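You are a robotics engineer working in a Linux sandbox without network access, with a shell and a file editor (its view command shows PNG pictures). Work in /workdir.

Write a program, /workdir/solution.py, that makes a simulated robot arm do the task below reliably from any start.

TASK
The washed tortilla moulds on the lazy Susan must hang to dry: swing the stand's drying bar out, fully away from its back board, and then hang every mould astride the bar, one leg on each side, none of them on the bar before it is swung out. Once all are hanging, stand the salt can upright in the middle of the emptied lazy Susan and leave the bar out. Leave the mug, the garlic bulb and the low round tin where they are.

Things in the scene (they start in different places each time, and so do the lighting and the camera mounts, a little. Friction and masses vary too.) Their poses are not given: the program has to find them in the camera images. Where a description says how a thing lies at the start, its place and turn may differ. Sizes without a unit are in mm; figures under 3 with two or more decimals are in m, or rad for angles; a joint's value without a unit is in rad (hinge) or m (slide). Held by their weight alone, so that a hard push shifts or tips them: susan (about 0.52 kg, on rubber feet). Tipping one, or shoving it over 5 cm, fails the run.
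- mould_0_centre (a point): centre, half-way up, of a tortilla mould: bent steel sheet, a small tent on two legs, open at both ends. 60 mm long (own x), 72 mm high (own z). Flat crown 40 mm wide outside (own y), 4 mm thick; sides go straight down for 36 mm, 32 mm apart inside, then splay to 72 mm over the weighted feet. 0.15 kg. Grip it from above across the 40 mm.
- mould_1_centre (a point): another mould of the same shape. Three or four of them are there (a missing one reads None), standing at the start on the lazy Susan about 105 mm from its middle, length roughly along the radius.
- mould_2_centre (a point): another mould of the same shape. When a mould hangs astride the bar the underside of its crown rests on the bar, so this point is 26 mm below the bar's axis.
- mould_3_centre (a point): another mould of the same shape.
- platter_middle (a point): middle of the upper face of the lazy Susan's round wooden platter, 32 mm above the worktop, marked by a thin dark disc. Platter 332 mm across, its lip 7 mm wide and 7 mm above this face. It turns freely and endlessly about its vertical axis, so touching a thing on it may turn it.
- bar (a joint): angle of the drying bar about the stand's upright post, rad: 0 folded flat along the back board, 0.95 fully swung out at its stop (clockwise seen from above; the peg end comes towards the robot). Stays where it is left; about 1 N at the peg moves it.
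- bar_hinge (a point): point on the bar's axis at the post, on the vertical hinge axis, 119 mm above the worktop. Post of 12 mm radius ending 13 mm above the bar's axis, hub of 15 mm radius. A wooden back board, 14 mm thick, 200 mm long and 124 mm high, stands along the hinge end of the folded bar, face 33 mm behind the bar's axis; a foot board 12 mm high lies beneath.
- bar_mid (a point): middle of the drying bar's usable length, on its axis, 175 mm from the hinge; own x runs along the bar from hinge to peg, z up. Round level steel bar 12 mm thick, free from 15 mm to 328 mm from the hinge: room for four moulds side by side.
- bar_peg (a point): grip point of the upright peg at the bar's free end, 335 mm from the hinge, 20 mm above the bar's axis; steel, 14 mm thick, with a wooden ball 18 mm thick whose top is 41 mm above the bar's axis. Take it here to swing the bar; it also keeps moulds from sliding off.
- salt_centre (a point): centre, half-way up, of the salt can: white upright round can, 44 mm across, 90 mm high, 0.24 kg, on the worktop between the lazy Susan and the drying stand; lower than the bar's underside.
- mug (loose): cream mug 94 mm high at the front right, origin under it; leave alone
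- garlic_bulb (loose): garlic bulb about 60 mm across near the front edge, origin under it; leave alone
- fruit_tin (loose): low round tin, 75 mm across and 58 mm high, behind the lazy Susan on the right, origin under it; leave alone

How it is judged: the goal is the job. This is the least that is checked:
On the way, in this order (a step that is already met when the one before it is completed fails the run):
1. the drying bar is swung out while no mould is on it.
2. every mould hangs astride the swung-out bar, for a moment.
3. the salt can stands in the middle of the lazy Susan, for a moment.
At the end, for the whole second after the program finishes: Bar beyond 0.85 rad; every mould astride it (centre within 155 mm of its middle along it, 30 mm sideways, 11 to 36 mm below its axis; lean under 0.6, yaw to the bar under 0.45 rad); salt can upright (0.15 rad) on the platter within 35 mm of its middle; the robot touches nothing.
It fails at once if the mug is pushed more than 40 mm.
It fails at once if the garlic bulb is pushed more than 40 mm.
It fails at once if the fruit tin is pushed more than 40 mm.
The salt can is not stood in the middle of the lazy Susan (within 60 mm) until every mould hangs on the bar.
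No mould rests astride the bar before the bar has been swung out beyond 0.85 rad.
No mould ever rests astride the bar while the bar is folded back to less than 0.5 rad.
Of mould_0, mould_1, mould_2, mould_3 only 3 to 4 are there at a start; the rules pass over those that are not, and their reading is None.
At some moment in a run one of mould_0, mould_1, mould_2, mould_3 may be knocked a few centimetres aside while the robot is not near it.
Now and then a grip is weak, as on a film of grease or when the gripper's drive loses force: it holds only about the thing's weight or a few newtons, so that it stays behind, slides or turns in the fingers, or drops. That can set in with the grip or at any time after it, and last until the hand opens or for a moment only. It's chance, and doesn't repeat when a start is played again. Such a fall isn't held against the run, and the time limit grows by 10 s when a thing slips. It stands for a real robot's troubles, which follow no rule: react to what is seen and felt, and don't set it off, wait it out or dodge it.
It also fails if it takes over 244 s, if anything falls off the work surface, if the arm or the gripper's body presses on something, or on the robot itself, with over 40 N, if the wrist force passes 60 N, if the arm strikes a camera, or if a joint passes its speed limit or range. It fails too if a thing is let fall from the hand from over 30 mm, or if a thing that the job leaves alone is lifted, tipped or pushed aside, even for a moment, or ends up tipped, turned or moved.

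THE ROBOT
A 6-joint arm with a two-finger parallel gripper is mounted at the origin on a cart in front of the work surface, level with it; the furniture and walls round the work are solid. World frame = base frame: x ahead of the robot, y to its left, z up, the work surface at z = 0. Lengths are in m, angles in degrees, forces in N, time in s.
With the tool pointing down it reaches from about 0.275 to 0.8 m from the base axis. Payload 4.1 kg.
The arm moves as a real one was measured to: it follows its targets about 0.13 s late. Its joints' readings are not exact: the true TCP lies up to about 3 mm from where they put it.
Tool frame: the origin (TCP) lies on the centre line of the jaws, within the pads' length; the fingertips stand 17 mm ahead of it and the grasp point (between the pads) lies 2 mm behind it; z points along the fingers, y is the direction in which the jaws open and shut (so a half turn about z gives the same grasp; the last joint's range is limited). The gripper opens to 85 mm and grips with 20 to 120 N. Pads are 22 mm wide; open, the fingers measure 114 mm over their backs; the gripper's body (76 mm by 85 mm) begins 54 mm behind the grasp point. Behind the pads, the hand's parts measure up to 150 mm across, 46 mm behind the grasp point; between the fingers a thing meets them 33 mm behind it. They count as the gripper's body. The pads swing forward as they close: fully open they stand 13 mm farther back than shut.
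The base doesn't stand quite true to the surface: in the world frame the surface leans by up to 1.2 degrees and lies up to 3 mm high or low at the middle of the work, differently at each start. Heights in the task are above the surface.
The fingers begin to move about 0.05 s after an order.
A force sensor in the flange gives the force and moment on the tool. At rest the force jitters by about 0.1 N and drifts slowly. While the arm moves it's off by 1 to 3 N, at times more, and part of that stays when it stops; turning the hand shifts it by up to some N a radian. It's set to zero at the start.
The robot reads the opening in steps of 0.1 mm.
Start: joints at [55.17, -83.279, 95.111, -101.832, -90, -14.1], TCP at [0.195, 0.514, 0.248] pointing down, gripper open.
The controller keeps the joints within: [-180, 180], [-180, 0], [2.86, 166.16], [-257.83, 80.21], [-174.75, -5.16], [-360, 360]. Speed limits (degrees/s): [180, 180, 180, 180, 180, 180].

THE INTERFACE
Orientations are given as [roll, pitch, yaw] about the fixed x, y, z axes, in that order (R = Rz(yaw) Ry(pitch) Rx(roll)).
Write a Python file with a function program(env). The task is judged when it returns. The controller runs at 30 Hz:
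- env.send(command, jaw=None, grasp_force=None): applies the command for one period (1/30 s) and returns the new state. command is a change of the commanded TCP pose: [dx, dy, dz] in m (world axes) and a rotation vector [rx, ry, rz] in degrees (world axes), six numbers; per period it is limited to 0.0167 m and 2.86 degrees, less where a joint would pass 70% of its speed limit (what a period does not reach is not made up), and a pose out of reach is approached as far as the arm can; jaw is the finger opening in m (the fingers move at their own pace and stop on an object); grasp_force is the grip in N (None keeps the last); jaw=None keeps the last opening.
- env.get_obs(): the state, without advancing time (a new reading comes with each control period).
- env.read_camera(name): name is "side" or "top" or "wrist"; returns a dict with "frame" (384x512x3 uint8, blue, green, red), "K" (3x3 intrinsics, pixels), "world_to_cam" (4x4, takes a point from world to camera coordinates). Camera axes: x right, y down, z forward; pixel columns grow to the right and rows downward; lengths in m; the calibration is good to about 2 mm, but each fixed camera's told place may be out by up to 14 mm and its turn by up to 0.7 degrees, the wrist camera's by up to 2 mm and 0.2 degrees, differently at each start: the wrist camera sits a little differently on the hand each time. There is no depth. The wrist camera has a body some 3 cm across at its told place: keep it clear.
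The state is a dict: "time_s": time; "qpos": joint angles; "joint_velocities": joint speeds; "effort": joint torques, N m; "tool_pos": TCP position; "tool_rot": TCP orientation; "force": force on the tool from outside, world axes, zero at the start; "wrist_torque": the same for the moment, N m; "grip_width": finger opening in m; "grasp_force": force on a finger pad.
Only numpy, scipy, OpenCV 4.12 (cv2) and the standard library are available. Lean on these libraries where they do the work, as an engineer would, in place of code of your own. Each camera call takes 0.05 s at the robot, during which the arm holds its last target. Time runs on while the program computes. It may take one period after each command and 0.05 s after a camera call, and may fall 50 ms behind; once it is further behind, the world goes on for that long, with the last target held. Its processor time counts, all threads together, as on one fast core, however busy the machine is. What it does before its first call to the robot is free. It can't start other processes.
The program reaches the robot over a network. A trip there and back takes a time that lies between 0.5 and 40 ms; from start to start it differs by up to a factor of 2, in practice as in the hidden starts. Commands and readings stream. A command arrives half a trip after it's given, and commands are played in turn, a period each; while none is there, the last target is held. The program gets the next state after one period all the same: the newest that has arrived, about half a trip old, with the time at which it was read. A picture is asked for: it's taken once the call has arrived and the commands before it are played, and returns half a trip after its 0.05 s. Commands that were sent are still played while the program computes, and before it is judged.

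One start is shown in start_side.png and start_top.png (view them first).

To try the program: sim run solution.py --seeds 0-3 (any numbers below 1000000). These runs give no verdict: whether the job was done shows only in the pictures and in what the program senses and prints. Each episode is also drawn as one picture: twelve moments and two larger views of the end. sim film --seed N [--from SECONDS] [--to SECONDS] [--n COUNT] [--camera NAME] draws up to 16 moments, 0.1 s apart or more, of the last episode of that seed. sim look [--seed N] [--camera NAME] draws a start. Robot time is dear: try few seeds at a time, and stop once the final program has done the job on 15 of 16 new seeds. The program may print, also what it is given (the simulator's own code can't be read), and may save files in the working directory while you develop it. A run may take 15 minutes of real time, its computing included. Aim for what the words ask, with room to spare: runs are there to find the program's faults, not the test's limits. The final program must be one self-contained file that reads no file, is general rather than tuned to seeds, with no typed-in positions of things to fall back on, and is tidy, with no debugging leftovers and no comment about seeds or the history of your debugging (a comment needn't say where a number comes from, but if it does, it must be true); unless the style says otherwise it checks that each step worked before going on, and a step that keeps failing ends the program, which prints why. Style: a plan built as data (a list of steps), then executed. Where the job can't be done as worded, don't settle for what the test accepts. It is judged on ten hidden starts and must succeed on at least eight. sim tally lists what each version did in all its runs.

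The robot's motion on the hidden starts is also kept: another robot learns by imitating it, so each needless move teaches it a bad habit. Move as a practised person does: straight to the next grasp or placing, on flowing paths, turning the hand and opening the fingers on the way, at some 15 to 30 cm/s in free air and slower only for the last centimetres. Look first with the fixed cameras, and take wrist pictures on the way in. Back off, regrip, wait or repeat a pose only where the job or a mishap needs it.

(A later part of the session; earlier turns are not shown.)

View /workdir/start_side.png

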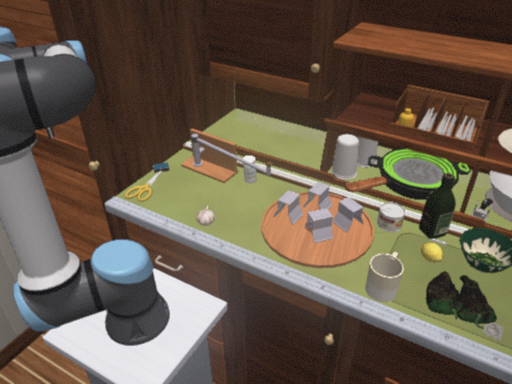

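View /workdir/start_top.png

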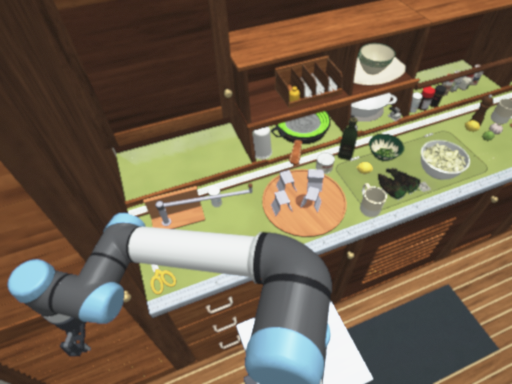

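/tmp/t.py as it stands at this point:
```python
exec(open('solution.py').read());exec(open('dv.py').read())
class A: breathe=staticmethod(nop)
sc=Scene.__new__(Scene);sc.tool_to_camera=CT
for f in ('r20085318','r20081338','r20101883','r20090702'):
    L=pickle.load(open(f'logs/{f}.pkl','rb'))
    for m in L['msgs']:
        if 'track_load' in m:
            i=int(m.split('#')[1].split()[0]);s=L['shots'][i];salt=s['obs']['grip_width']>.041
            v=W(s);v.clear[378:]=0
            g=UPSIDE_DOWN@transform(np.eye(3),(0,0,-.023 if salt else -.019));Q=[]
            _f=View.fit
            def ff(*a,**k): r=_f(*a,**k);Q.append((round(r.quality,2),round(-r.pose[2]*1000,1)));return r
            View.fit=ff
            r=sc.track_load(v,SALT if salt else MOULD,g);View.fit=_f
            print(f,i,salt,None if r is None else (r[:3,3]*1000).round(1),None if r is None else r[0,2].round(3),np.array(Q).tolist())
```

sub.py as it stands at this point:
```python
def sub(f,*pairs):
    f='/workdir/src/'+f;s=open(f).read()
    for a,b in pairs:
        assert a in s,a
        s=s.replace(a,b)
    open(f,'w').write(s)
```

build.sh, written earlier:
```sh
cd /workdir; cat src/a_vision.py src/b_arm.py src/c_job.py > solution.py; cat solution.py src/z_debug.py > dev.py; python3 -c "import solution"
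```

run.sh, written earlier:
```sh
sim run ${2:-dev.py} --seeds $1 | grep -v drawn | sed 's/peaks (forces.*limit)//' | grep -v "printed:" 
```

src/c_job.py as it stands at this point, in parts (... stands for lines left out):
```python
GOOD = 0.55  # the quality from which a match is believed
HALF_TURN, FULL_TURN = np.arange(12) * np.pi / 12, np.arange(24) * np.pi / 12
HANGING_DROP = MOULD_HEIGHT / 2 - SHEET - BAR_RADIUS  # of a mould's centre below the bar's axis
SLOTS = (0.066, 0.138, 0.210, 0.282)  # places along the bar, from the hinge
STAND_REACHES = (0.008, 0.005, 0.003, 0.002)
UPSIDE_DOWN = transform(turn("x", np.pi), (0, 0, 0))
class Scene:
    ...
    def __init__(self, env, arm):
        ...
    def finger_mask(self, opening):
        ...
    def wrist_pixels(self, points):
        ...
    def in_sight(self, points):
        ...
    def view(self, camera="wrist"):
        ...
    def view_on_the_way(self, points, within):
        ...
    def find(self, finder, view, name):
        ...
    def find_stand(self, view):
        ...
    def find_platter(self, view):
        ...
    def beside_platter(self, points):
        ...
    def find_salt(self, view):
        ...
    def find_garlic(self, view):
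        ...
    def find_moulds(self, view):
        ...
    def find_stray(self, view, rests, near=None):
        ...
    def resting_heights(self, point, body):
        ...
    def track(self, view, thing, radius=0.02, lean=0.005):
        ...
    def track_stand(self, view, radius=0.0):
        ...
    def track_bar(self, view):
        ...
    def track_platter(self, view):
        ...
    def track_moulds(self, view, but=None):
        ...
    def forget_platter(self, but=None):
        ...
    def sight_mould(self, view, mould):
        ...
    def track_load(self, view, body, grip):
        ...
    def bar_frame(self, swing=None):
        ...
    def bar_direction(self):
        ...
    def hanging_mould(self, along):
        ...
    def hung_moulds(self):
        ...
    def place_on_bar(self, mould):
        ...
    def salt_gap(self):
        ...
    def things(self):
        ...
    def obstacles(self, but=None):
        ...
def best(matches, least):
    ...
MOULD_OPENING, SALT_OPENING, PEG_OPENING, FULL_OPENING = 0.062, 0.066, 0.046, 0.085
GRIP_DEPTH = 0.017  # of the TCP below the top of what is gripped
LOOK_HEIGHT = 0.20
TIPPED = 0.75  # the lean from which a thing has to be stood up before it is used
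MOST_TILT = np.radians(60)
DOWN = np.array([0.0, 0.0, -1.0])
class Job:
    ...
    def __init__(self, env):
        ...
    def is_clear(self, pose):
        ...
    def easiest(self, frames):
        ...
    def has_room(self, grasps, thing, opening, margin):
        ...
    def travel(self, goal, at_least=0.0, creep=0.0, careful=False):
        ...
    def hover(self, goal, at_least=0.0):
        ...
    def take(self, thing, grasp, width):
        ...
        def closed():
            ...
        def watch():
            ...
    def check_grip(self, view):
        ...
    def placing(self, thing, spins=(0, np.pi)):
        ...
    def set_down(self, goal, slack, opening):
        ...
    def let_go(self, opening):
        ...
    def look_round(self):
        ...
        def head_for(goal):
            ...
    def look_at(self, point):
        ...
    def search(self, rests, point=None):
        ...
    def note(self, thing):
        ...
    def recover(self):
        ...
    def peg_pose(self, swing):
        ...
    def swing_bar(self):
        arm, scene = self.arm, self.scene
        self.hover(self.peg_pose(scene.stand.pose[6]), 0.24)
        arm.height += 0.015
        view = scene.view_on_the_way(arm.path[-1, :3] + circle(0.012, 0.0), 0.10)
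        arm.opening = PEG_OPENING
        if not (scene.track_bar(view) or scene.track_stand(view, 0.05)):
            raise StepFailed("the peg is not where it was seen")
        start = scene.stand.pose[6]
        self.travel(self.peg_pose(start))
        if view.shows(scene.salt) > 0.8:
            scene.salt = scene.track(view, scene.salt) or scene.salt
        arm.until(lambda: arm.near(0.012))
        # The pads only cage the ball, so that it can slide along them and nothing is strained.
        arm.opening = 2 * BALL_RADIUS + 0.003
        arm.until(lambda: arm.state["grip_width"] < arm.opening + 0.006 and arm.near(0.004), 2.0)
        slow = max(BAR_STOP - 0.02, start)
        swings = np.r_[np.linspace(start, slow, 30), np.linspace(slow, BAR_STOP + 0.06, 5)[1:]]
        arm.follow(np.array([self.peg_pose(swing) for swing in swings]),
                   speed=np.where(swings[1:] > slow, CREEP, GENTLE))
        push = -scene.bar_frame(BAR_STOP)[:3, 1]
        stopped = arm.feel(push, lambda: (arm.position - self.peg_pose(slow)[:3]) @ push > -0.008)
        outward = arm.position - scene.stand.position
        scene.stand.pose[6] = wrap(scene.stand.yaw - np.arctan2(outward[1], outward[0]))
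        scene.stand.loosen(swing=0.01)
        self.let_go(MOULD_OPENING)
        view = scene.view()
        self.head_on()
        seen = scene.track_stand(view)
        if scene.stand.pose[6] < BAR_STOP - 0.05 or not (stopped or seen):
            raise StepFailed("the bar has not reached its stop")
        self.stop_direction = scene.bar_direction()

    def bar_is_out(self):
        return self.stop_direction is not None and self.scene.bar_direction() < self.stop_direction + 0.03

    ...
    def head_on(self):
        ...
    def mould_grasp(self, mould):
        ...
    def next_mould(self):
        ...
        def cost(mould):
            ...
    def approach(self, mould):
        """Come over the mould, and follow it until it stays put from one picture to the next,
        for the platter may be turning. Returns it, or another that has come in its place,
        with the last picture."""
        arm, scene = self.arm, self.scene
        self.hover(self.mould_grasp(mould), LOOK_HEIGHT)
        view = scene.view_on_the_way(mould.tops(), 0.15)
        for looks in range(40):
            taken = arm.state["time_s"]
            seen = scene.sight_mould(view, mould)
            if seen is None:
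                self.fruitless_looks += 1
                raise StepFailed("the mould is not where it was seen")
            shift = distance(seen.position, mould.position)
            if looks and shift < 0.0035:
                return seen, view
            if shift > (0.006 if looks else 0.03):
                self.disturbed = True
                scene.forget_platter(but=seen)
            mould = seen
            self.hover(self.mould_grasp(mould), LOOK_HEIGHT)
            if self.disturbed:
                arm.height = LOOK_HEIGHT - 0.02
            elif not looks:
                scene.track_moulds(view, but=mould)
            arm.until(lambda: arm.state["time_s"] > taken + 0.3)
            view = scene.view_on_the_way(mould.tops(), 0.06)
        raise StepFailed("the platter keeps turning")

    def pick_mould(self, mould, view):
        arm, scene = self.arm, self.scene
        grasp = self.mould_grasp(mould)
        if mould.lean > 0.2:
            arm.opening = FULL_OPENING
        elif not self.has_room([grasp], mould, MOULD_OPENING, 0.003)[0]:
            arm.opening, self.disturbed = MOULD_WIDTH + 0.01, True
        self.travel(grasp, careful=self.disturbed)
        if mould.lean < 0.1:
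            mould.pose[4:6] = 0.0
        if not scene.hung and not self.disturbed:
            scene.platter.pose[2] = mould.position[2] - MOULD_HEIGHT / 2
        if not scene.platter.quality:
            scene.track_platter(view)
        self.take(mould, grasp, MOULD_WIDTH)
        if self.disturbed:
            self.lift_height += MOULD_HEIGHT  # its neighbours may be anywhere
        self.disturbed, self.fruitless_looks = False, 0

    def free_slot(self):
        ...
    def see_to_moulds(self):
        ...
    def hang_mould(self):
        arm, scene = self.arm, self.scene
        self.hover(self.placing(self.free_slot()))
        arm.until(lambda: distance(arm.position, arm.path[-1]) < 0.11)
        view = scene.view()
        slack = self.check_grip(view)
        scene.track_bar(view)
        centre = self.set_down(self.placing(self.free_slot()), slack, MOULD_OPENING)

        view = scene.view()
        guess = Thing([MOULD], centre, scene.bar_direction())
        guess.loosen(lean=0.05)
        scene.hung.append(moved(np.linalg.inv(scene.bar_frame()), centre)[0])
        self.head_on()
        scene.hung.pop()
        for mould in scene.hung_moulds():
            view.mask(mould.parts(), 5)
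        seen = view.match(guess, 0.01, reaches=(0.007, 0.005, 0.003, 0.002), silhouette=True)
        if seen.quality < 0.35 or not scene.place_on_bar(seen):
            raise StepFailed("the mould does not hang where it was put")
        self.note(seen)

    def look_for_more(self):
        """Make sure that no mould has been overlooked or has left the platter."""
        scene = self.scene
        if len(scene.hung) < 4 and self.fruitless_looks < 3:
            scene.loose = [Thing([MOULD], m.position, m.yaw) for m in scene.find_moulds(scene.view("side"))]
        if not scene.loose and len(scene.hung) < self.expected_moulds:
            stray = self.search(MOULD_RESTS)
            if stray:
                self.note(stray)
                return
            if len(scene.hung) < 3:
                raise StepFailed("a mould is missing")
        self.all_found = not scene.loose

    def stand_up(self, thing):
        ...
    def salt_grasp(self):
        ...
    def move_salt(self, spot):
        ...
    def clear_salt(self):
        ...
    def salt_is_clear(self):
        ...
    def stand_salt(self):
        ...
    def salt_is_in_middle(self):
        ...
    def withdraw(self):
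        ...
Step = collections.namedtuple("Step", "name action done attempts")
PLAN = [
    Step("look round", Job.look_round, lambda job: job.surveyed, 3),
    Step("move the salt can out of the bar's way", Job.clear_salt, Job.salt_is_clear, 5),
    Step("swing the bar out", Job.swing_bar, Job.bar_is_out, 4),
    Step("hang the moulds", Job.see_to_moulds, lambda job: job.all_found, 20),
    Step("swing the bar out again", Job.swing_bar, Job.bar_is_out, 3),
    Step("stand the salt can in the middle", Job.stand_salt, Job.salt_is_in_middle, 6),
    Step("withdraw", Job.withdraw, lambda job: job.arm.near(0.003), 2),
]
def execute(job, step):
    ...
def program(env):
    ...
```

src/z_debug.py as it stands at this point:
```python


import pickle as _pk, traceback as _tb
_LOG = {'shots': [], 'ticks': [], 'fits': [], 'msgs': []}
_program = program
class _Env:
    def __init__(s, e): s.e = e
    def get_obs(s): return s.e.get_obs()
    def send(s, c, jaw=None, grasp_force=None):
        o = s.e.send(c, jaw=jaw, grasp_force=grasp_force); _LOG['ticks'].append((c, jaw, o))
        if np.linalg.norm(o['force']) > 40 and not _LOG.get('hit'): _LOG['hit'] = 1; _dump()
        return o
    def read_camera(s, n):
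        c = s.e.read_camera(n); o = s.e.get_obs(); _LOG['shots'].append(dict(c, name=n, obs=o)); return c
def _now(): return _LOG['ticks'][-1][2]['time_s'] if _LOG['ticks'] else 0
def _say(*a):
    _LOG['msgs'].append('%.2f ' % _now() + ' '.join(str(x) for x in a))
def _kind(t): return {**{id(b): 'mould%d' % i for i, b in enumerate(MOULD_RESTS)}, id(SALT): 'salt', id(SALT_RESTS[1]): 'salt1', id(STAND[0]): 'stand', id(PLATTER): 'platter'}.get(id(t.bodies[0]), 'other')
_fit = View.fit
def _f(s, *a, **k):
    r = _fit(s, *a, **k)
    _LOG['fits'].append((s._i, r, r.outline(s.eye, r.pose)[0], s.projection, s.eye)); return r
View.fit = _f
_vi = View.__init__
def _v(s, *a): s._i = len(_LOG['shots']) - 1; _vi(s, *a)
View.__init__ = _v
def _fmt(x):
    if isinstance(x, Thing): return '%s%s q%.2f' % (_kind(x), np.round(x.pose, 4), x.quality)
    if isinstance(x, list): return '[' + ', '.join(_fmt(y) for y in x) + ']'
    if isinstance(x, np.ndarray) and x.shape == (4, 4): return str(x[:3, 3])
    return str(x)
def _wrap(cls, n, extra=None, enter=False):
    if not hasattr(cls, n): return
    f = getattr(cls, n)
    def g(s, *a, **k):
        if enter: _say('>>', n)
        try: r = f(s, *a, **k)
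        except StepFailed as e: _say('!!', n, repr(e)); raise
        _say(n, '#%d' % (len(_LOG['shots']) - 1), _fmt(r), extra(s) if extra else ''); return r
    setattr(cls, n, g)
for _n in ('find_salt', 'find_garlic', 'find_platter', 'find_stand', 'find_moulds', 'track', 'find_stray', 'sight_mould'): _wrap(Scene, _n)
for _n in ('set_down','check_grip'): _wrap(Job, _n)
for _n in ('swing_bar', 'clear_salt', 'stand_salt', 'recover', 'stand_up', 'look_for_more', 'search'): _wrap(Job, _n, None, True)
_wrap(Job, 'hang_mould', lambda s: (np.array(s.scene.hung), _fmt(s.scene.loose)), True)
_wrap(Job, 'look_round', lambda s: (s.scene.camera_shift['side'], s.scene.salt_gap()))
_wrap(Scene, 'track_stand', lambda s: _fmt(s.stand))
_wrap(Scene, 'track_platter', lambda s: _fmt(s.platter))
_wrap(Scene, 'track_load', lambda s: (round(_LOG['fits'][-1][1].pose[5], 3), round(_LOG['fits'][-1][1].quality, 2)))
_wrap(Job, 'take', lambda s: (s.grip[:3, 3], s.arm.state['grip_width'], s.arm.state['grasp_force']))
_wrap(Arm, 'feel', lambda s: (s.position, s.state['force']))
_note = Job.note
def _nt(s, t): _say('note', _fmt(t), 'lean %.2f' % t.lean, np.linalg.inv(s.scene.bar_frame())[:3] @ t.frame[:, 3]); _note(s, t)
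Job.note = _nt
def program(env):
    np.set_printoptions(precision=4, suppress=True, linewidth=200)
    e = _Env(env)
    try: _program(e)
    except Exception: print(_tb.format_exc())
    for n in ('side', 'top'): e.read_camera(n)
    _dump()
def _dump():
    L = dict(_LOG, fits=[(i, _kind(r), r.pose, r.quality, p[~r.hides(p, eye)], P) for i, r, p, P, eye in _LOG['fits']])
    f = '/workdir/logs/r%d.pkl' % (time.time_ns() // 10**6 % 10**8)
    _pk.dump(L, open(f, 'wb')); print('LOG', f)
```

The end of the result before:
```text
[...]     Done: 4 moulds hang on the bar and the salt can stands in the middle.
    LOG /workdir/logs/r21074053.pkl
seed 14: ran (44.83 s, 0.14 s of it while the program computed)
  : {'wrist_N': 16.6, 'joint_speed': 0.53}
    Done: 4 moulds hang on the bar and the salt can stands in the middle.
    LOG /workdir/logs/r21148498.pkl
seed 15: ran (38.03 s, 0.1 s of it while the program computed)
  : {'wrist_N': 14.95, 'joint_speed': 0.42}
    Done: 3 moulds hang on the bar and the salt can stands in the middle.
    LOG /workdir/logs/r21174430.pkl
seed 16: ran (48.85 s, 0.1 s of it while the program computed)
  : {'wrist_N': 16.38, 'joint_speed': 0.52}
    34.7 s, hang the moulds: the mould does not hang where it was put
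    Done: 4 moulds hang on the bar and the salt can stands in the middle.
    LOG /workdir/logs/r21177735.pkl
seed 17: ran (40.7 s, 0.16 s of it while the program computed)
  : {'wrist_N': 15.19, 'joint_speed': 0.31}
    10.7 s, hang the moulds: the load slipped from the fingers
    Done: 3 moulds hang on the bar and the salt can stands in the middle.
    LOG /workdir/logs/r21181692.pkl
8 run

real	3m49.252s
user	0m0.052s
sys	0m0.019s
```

```bash
cd /workdir; python3 show.py logs/r21063750.pkl | cut -c1-190 | awk '$1>13 && $1<28'; echo;  python3 show.py logs/r21177735.pkl | cut -c1-190 | awk '$1>30 && $1<40'; python3 show.py logs/r21074053.pkl p; for f in logs/r210[5-7]*.pkl logs/r211*.pkl; do python3 show.py $f | grep -E "note mould|look_round" | sed 's/.*\] q/q/' | tr '\n' ' ' ; echo; done
```

View /tmp/p.png

```text
13.53 feel #7 True (array([0.5781, 0.2601, 0.1107]), array([-2.384 ,  1.0814,  7.8168]))
13.69 set_down #7 [0.5778 0.2599 0.0917] 
13.84 note mould0[ 0.5773  0.2593  0.093  -2.5956  0.0136 -0.0137  0.    ] q0.86 lean 0.02 [ 0.0667  0.0003 -0.0249]
13.84 hang_mould #8 None (array([0.0667]), '[mould0[ 0.4175 -0.2707  0.0684  0.8905  0.      0.      0.    ] q0.00]')
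16.49 track #9 None 
16.82 find_moulds #9 [mould0[ 0.4694 -0.0905  0.0692  2.8046  0.0017  0.0046  0.    ] q0.89, mould0[ 0.5091 -0.2854  0.069   2.0203 -0.008   0.0001  0.    ] q0.84] 
16.82 sight_mould #9 mould0[ 0.5091 -0.2854  0.069   2.0203 -0.008   0.0001  0.    ] q0.84 
17.87 track #10 None 
18.07 find_moulds #10 [mould0[ 0.5323 -0.2706  0.0681  2.3147 -0.0061 -0.0045  0.    ] q0.88] 
18.07 sight_mould #10 mould0[ 0.5323 -0.2706  0.0681  2.3147 -0.0061 -0.0045  0.    ] q0.88 
18.27 track #11 mould0[ 0.5355 -0.2685  0.0683  2.3512 -0.0081 -0.0054  0.    ] q0.81 
18.27 sight_mould #11 mould0[ 0.5355 -0.2685  0.0683  2.3512 -0.0081 -0.0054  0.    ] q0.81 
18.76 track #12 mould0[ 0.5369 -0.2674  0.0683  2.366  -0.0089 -0.0062  0.    ] q0.82 
18.76 sight_mould #12 mould0[ 0.5369 -0.2674  0.0683  2.366  -0.0089 -0.0062  0.    ] q0.82 
20.76 take #12 None (array([0.   , 0.   , 0.019]), 0.039664, 28.959706127643585)
20.76 >> hang_mould
23.11 track_load #13 [-0.0002 -0.0001  0.0187] (np.float64(-0.005), np.float64(0.65))
23.11 check_grip #13 0.002 
23.11 track_stand #13 True stand[ 0.635   0.2947  0.12   -1.6372 -0.0037 -0.0008  0.9499] q0.96
24.84 feel #13 True (array([0.5176, 0.2219, 0.1114]), array([ 4.5606,  5.0034, 10.7505]))
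25.01 set_down #13 [0.5178 0.222  0.0924] 
25.15 note mould0[ 0.5177  0.2226  0.0951 -2.577   0.0028 -0.0142  0.    ] q0.88 lean 0.01 [ 0.1377 -0.0005 -0.0251]
25.15 hang_mould #14 None (array([0.0667, 0.1377]), '[]')
25.15 >> look_for_more
25.39 find_moulds #15 [mould0[ 0.4375 -0.0935  0.0683 -0.0034 -0.0003 -0.0019  0.    ] q0.72] 
25.39 look_for_more #15 None 
26.73 track #16 mould0[ 0.4336 -0.0954  0.069   0.0083  0.0009 -0.0011  0.    ] q0.84 
26.73 sight_mould #16 mould0[ 0.4336 -0.0954  0.069   0.0083  0.0009 -0.0011  0.    ] q0.84 
26.73 find_moulds #16 [] 
27.18 track #17 mould0[ 0.4334 -0.0949  0.0683  0.0045  0.0004 -0.0037  0.    ] q0.83 
27.18 sight_mould #17 mould0[ 0.4334 -0.0949  0.0683  0.0045  0.0004 -0.0037  0.    ] q0.83 

30.05 track #18 mould0[ 0.3812 -0.3227  0.0737  2.0538 -0.0218  0.0048  0.    ] q0.89 
30.05 sight_mould #18 mould0[ 0.3812 -0.3227  0.0737  2.0538 -0.0218  0.0048  0.    ] q0.89 
31.05 take #18 None (array([-0.   ,  0.   ,  0.019]), 0.039664, 28.95166927948594)
31.05 >> hang_mould
32.87 track_load #19 [-0.0005  0.0004  0.0219] (np.float64(0.013), np.float64(0.59))
32.87 check_grip #19 0.002 
32.87 track_stand #19 True stand[ 0.5915  0.2509  0.1186 -1.5487 -0.0057 -0.0009  0.9533] q0.98
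34.37 feel #19 True (array([0.3656, 0.0828, 0.114 ]), array([-3.2936,  0.8676,  4.0134]))
34.53 set_down #19 [0.3652 0.0825 0.095 ] 
34.69 !! hang_mould StepFailed('the mould does not hang where it was put')
34.69 >> recover
34.69 >> search
35.77 track_stand #21 True stand[ 0.5915  0.2507  0.1186 -1.5485 -0.0061 -0.001   0.9528] q0.64
q0.89 lean 0.03 [ 0.0665  0.0006 -0.0279] q0.78 lean 0.01 [ 0.1375  0.0014 -0.03  ] q0.80 lean 0.01 [ 0.2092  0.0014 -0.0274] 
q0.86 lean 0.02 [ 0.0667  0.0003 -0.0249] q0.88 lean 0.01 [ 0.1377 -0.0005 -0.0251] q0.69 lean 0.01 [ 0.2817 -0.0001 -0.0258] 
q0.81 lean 0.01 [ 0.0663  0.0008 -0.0244] q0.77 lean 0.01 [ 0.1373  0.001  -0.0256] q0.73 lean 0.02 [ 0.2092  0.0002 -0.0259] q0.71 lean 0.01 [ 0.2813  0.0006 -0.023 ] 
q0.74 lean 0.03 [ 0.067   0.0011 -0.0254] q0.84 lean 0.03 [ 0.1378  0.0011 -0.0236] q0.69 lean 0.03 [ 0.2093  0.0014 -0.0244] q0.65 lean 0.03 [ 0.2815  0.0012 -0.0228] 
q0.85 lean 0.02 [ 0.0663  0.001  -0.024 ] q0.90 lean 0.00 [ 0.1374  0.0011 -0.0261] q0.70 lean 0.01 [ 0.2089  0.0014 -0.0268] q0.55 lean 0.03 [ 0.281   0.0003 -0.0255] 
q0.64 lean 0.01 [ 0.0668  0.0003 -0.024 ] q0.74 lean 0.03 [ 0.1364  0.0013 -0.024 ] q0.62 lean 0.03 [ 0.2817  0.0012 -0.0225] 
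q0.83 lean 0.02 [ 0.0667  0.0002 -0.0252] q0.61 lean 0.02 [ 0.1374 -0.0001 -0.0261] q0.47 lean 0.04 [ 0.2106 -0.0005 -0.0242] q0.61 lean 0.12 [ 0.2845  0.0005 -0.0268] 
q0.85 lean 0.01 [ 0.3442  0.2975 -0.0512] q0.87 lean 0.03 [ 0.0665  0.     -0.0245] q0.77 lean 0.02 [ 0.137   0.     -0.0265] q0.59 lean 0.01 [ 0.2083 -0.0001 -0.0258]
```

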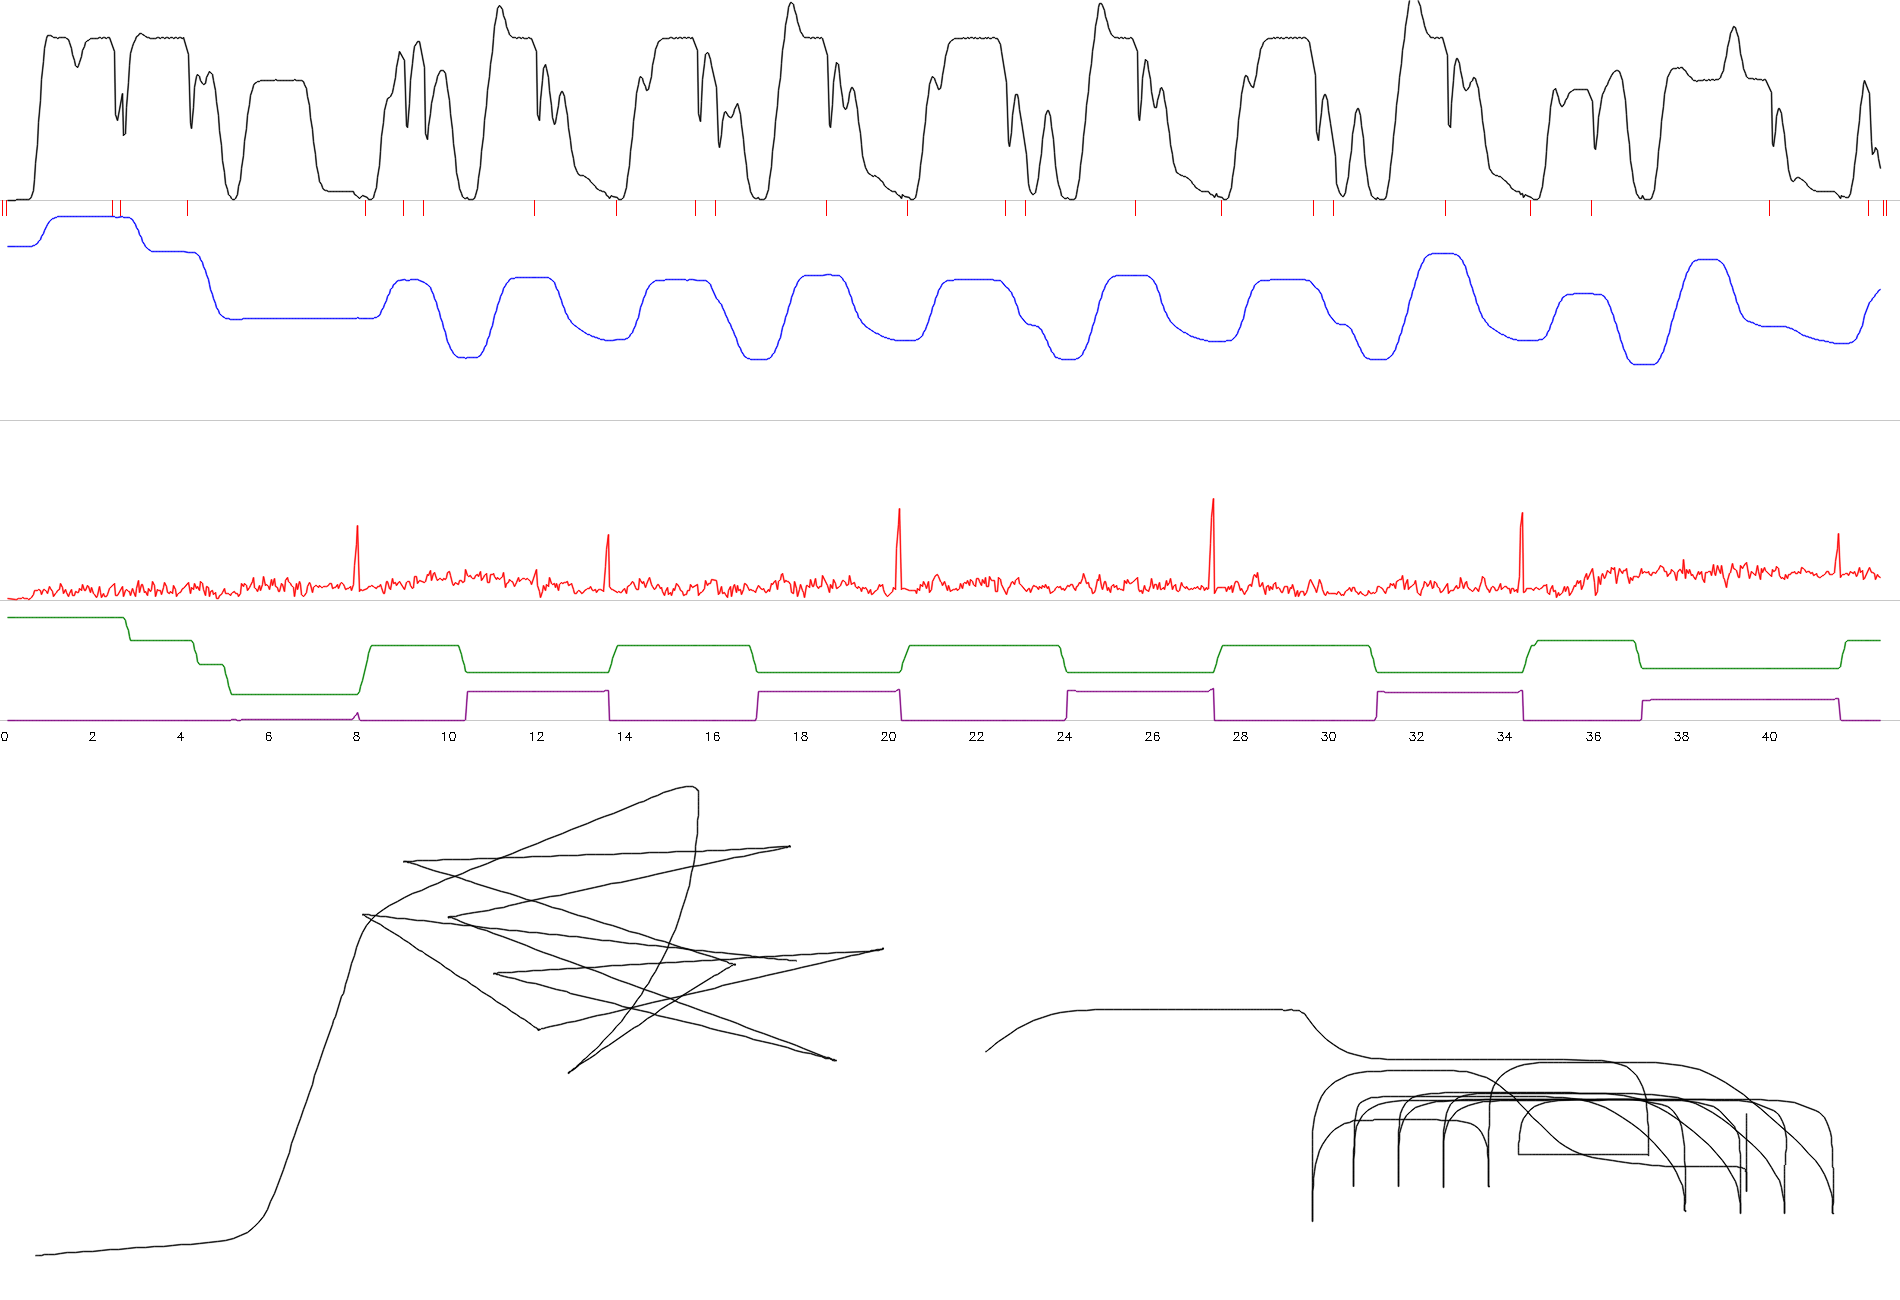

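```bash
cd /workdir; for f in logs/r2[01]*.pkl; do python3 show.py $f | grep -E "look_round|clear_salt" | cut -c1-120 | sed "s|^|$f |"; done
cat > /tmp/t.py <<'E'
exec(open('solution.py').read());exec(open('dv.py').read())
ims=[]
for f in sorted(glob.glob('logs/r21*.pkl')):
    L=pickle.load(open(f,'rb'));prev=[];out=[]
    for m in L['msgs']:
        if ' set_down' in m:
            i=int(m.split('#')[1].split()[0])+1;c=np.array(m.split('[')[1].split(']')[0].split(),float)
            if c[1]<0: continue
            s=L['shots'][i];v=W(s);v.clear[378:]=0;yaw=np.radians(s['obs']['tool_rot'][2])
            for p in prev: v.mask(p.parts(),5)
            g=Thing([MOULD],c,yaw);prev.append(g)
            h=v.scan(g,.008)[0][1];out.append((round(float(v.agreement(g)),2),round(float(v.agreement(h)),2),round(float(distance(g.position,h.position))*1000,1)))
            if '21177735' in f: im=s['frame'].copy();im[v.clear==0]//=2;draw(im,v,g);ims.append(im)
    print(f,out)
grid(ims,4)
E
OPENBLAS_NUM_THREADS=1 python3 /tmp/t.py
```

View /tmp/a.png

```text
logs/r21058505.pkl [(0.91, 0.91, 0.0), (0.91, 0.93, 1.9), (0.89, 0.92, 2.0)]
logs/r21063750.pkl [(0.95, 0.95, 0.0), (0.93, 0.93, 2.2), (0.9, 0.9, 0.0)]
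logs/r21070255.pkl [(0.93, 0.93, 0.0), (0.93, 0.93, 0.0), (0.92, 0.91, 2.2), (0.91, 0.91, 0.0)]
logs/r21074053.pkl [(0.88, 0.88, 0.0), (0.9, 0.9, 3.0), (0.91, 0.91, 2.0), (0.89, 0.89, 0.0)]
logs/r21148498.pkl [(0.92, 0.92, 0.0), (0.92, 0.91, 2.0), (0.9, 0.9, 1.9), (0.88, 0.88, 0.0)]
logs/r21174430.pkl [(0.93, 0.93, 0.0), (0.9, 0.88, 3.0), (0.87, 0.87, 0.0)]
logs/r21177735.pkl [(0.92, 0.92, 0.0), (0.9, 0.9, 0.0), (0.88, 0.88, 2.0), (0.85, 0.85, 2.2)]
logs/r21181692.pkl [(0.93, 0.93, 0.0), (0.93, 0.93, 0.0), (0.91, 0.91, 0.0)]
```

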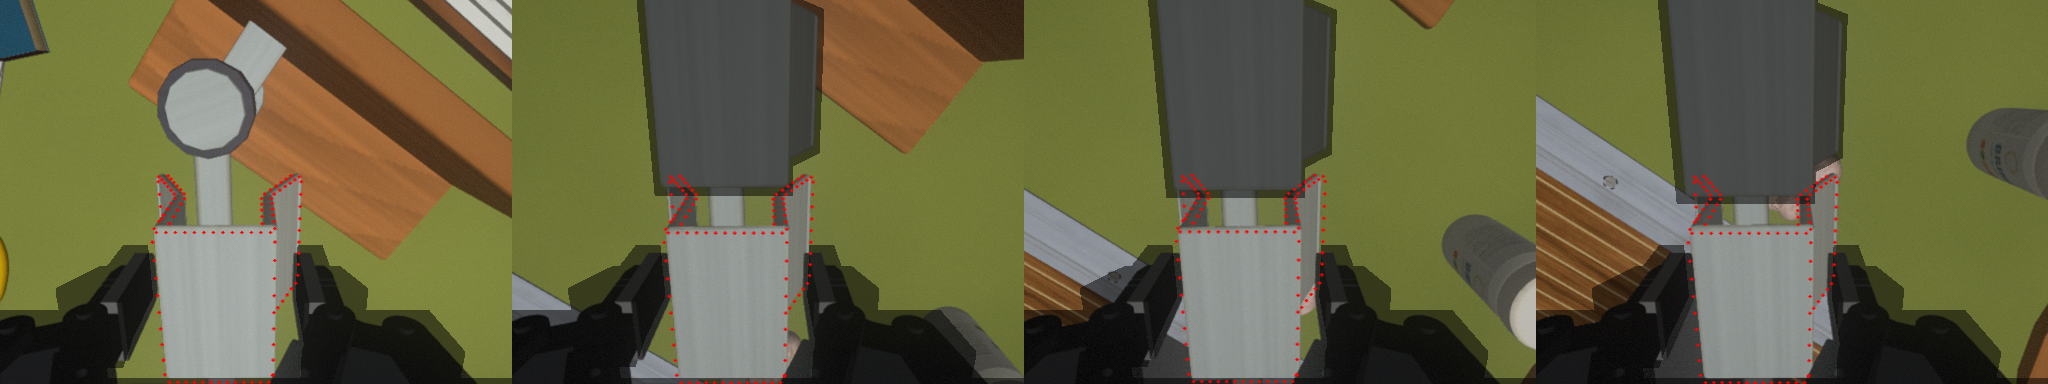

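```bash
cd /workdir; python3 - <<'E'
from sub import sub
s=open('src/c_job.py').read()
i=s.index("        view = scene.view()\n        guess = Thing([MOULD], centre");j=s.index("    def look_for_more")
s=s[:i]+'''        view = scene.view()
        for other in scene.hung_moulds():
            view.mask(other.parts(), 5)
        _, mould = view.scan(Thing([MOULD], centre, scene.bar_direction()), 0.008)[0]
        if view.agreement(mould) < 0.7 or not scene.place_on_bar(mould):
            raise StepFailed("the mould does not hang where it was put")
        self.note(mould)
        self.head_on()

'''+s[j:]
open('src/c_job.py','w').write(s)
sub('c_job.py',
("""        view = scene.view_on_the_way(mould.tops(), 0.15)
        for looks in range(40):
            taken = arm.state["time_s"]
""","""        view = first = scene.view_on_the_way(mould.tops(), 0.15)
        for looks in range(30):
            again = arm.state["time_s"] + 0.13
"""),
("""            if looks and shift < 0.0035:
                return seen, view
""","""            if looks and shift < 0.003:
                return seen, first
"""),
("""        with the last picture.""","""        with the first picture."""),
("""                arm.height = LOOK_HEIGHT - 0.02
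            elif not looks:
                scene.track_moulds(view, but=mould)
            arm.until(lambda: arm.state["time_s"] > taken + 0.3)
""","""                arm.height, again = LOOK_HEIGHT - 0.02, again + 0.2
            arm.until(lambda: arm.state["time_s"] > again)
"""),
("view = scene.view_on_the_way(mould.tops(), 0.06)","view = scene.view_on_the_way(mould.tops(), 0.08)"),
("""        if not scene.hung and not self.disturbed:
            scene.platter.pose[2] = mould.position[2] - MOULD_HEIGHT / 2
        if not scene.platter.quality:
            scene.track_platter(view)
""","""        if not scene.platter.quality:
            scene.track_platter(view)
        if not self.disturbed:
            scene.platter.pose[2] += (mould.position[2] - MOULD_HEIGHT / 2
                                      - scene.platter.pose[2]) / (len(scene.hung) + 1)
            scene.track_moulds(view, but=mould)
"""))
sub('z_debug.py',("_note = Job.note","PLAN = [s._replace(action=getattr(Job, s.action.__name__)) for s in PLAN]\n_note = Job.note"))
E
cat > drop_tail.py <<'E'


# forced mishaps, for testing the recoveries only
import random as _rn
_take = Job.take
_S = {'n': 0, 'arm': None, 'until': -1, 'done': 0}
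def _tk(s, thing, grasp, width):
    salt = thing is s.scene.salt; tipped = thing.lean > TIPPED
    _take(s, thing, grasp, width); _S['n'] += 1
    _S['job'] = s; _S['go'] = not tipped and _S['done'] < MAXDROPS and (salt == SALTDROP); _S['u'] = _rn.uniform(*WHERE); _S['p0'] = grasp
Job.take = _tk
_send = _Env.send
def _sd(s, c, jaw=None, grasp_force=None):
    j = _S.get('job')
    if j and j.held and _S['go']:
        a = j.arm; tot = distance(_S['p0'], a.path[-1])
        if tot > 0.1 and distance(a.position, _S['p0']) > _S['u'] * tot:
            _S['go'] = False; _S['done'] += 1; _S['until'] = _now() + 0.25; _say('FORCED DROP', round(_S['u'], 2), a.position)
    if _now() < _S['until']: jaw = 0.052
    return _send(s, c, jaw, grasp_force)
_Env.send = _sd
E
sh build.sh; (cat dev.py; echo "MAXDROPS=4; SALTDROP=False; WHERE=(0.15,0.97)"; cat drop_tail.py) > drop.py
cat > still.py <<'E'
import pickle,sys,cv2,numpy as np
rows=[]
for f in sys.argv[1:]:
    L=pickle.load(open(f,'rb'));S=[s for s in L['shots'] if s['name']=='side'];a,b=S[0]['frame'],S[-1]['frame']
    d=np.clip(cv2.GaussianBlur(cv2.absdiff(a,b),(0,0),.8).astype(int)*4,0,255).astype(np.uint8)
    t=[s for s in L['shots'] if s['name']=='top'][-1]['frame']
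    im=np.hstack([x[115:315,130:430] for x in (b,d)]+[t[110:310,110:410]]);cv2.putText(im,f[-12:-4],(2,12),0,.45,(255,255,255));rows.append(im)
rows+=[rows[0]*0]*(len(rows)%2)
cv2.imwrite('/tmp/s.png',np.vstack([np.hstack(rows[i:i+2]) for i in range(0,len(rows),2)]))
E
python3 still.py logs/r21*.pkl logs/r20[345]*.pkl logs/r20090702.pkl; time sh run.sh 18-21 drop.py
```

View /tmp/s.png

```text
seed 18: stopped at 55.33 s: the force at the wrist passed 60 N (55.33 s, 0.08 s of it while the program computed)
  : {'wrist_N': 61.75, 'joint_speed': 0.61}
    15.3 s, hang the moulds: the load slipped from the fingers
    15.3 s, hang the moulds: the hand ran into something
    LOG /workdir/logs/r21303196.pkl
    22.0 s, hang the moulds: the load slipped from the fingers
    32.8 s, hang the moulds: the load slipped from the fingers
    39.9 s, hang the moulds: the load slipped from the fingers
    40.0 s, hang the moulds: the hand ran into something
    53.8 s, hang the moulds: the hand ran into something
    55.3 s, hang the moulds: the hand ran into something
seed 19: stopped at 29.97 s: the force at the wrist passed 60 N (29.97 s, 0.08 s of it while the program computed)
  : {'wrist_N': 60.35, 'joint_speed': 0.28}
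    3.8 s, swing the bar out: the peg is not where it was seen
    11.7 s, hang the moulds: the load slipped from the fingers
    17.4 s, hang the moulds: the load slipped from the fingers
    29.8 s, hang the moulds: the load slipped from the fingers
    LOG /workdir/logs/r21337933.pkl
    30.0 s, hang the moulds: the hand ran into something
seed 20: stopped at 17.58 s: the force at the wrist passed 60 N (17.58 s, 0.07 s of it while the program computed)
  : {'wrist_N': 61.54, 'joint_speed': 0.28}
    17.5 s, hang the moulds: the load slipped from the fingers
    LOG /workdir/logs/r21305410.pkl
    17.6 s, hang the moulds: the hand ran into something
seed 21: stopped at 58.62 s: the force at the wrist passed 60 N (58.62 s, 0.06 s of it while the program computed)
  : {'wrist_N': 65.0, 'joint_speed': 0.47}
    11.8 s, hang the moulds: the load slipped from the fingers
    20.2 s, hang the moulds: the load slipped from the fingers
    33.5 s, hang the moulds: the load slipped from the fingers
    44.3 s, hang the moulds: the load slipped from the fingers
    58.6 s, hang the moulds: the hand ran into something
4 run

real	2m43.193s
user	0m0.048s
sys	0m0.012s
```

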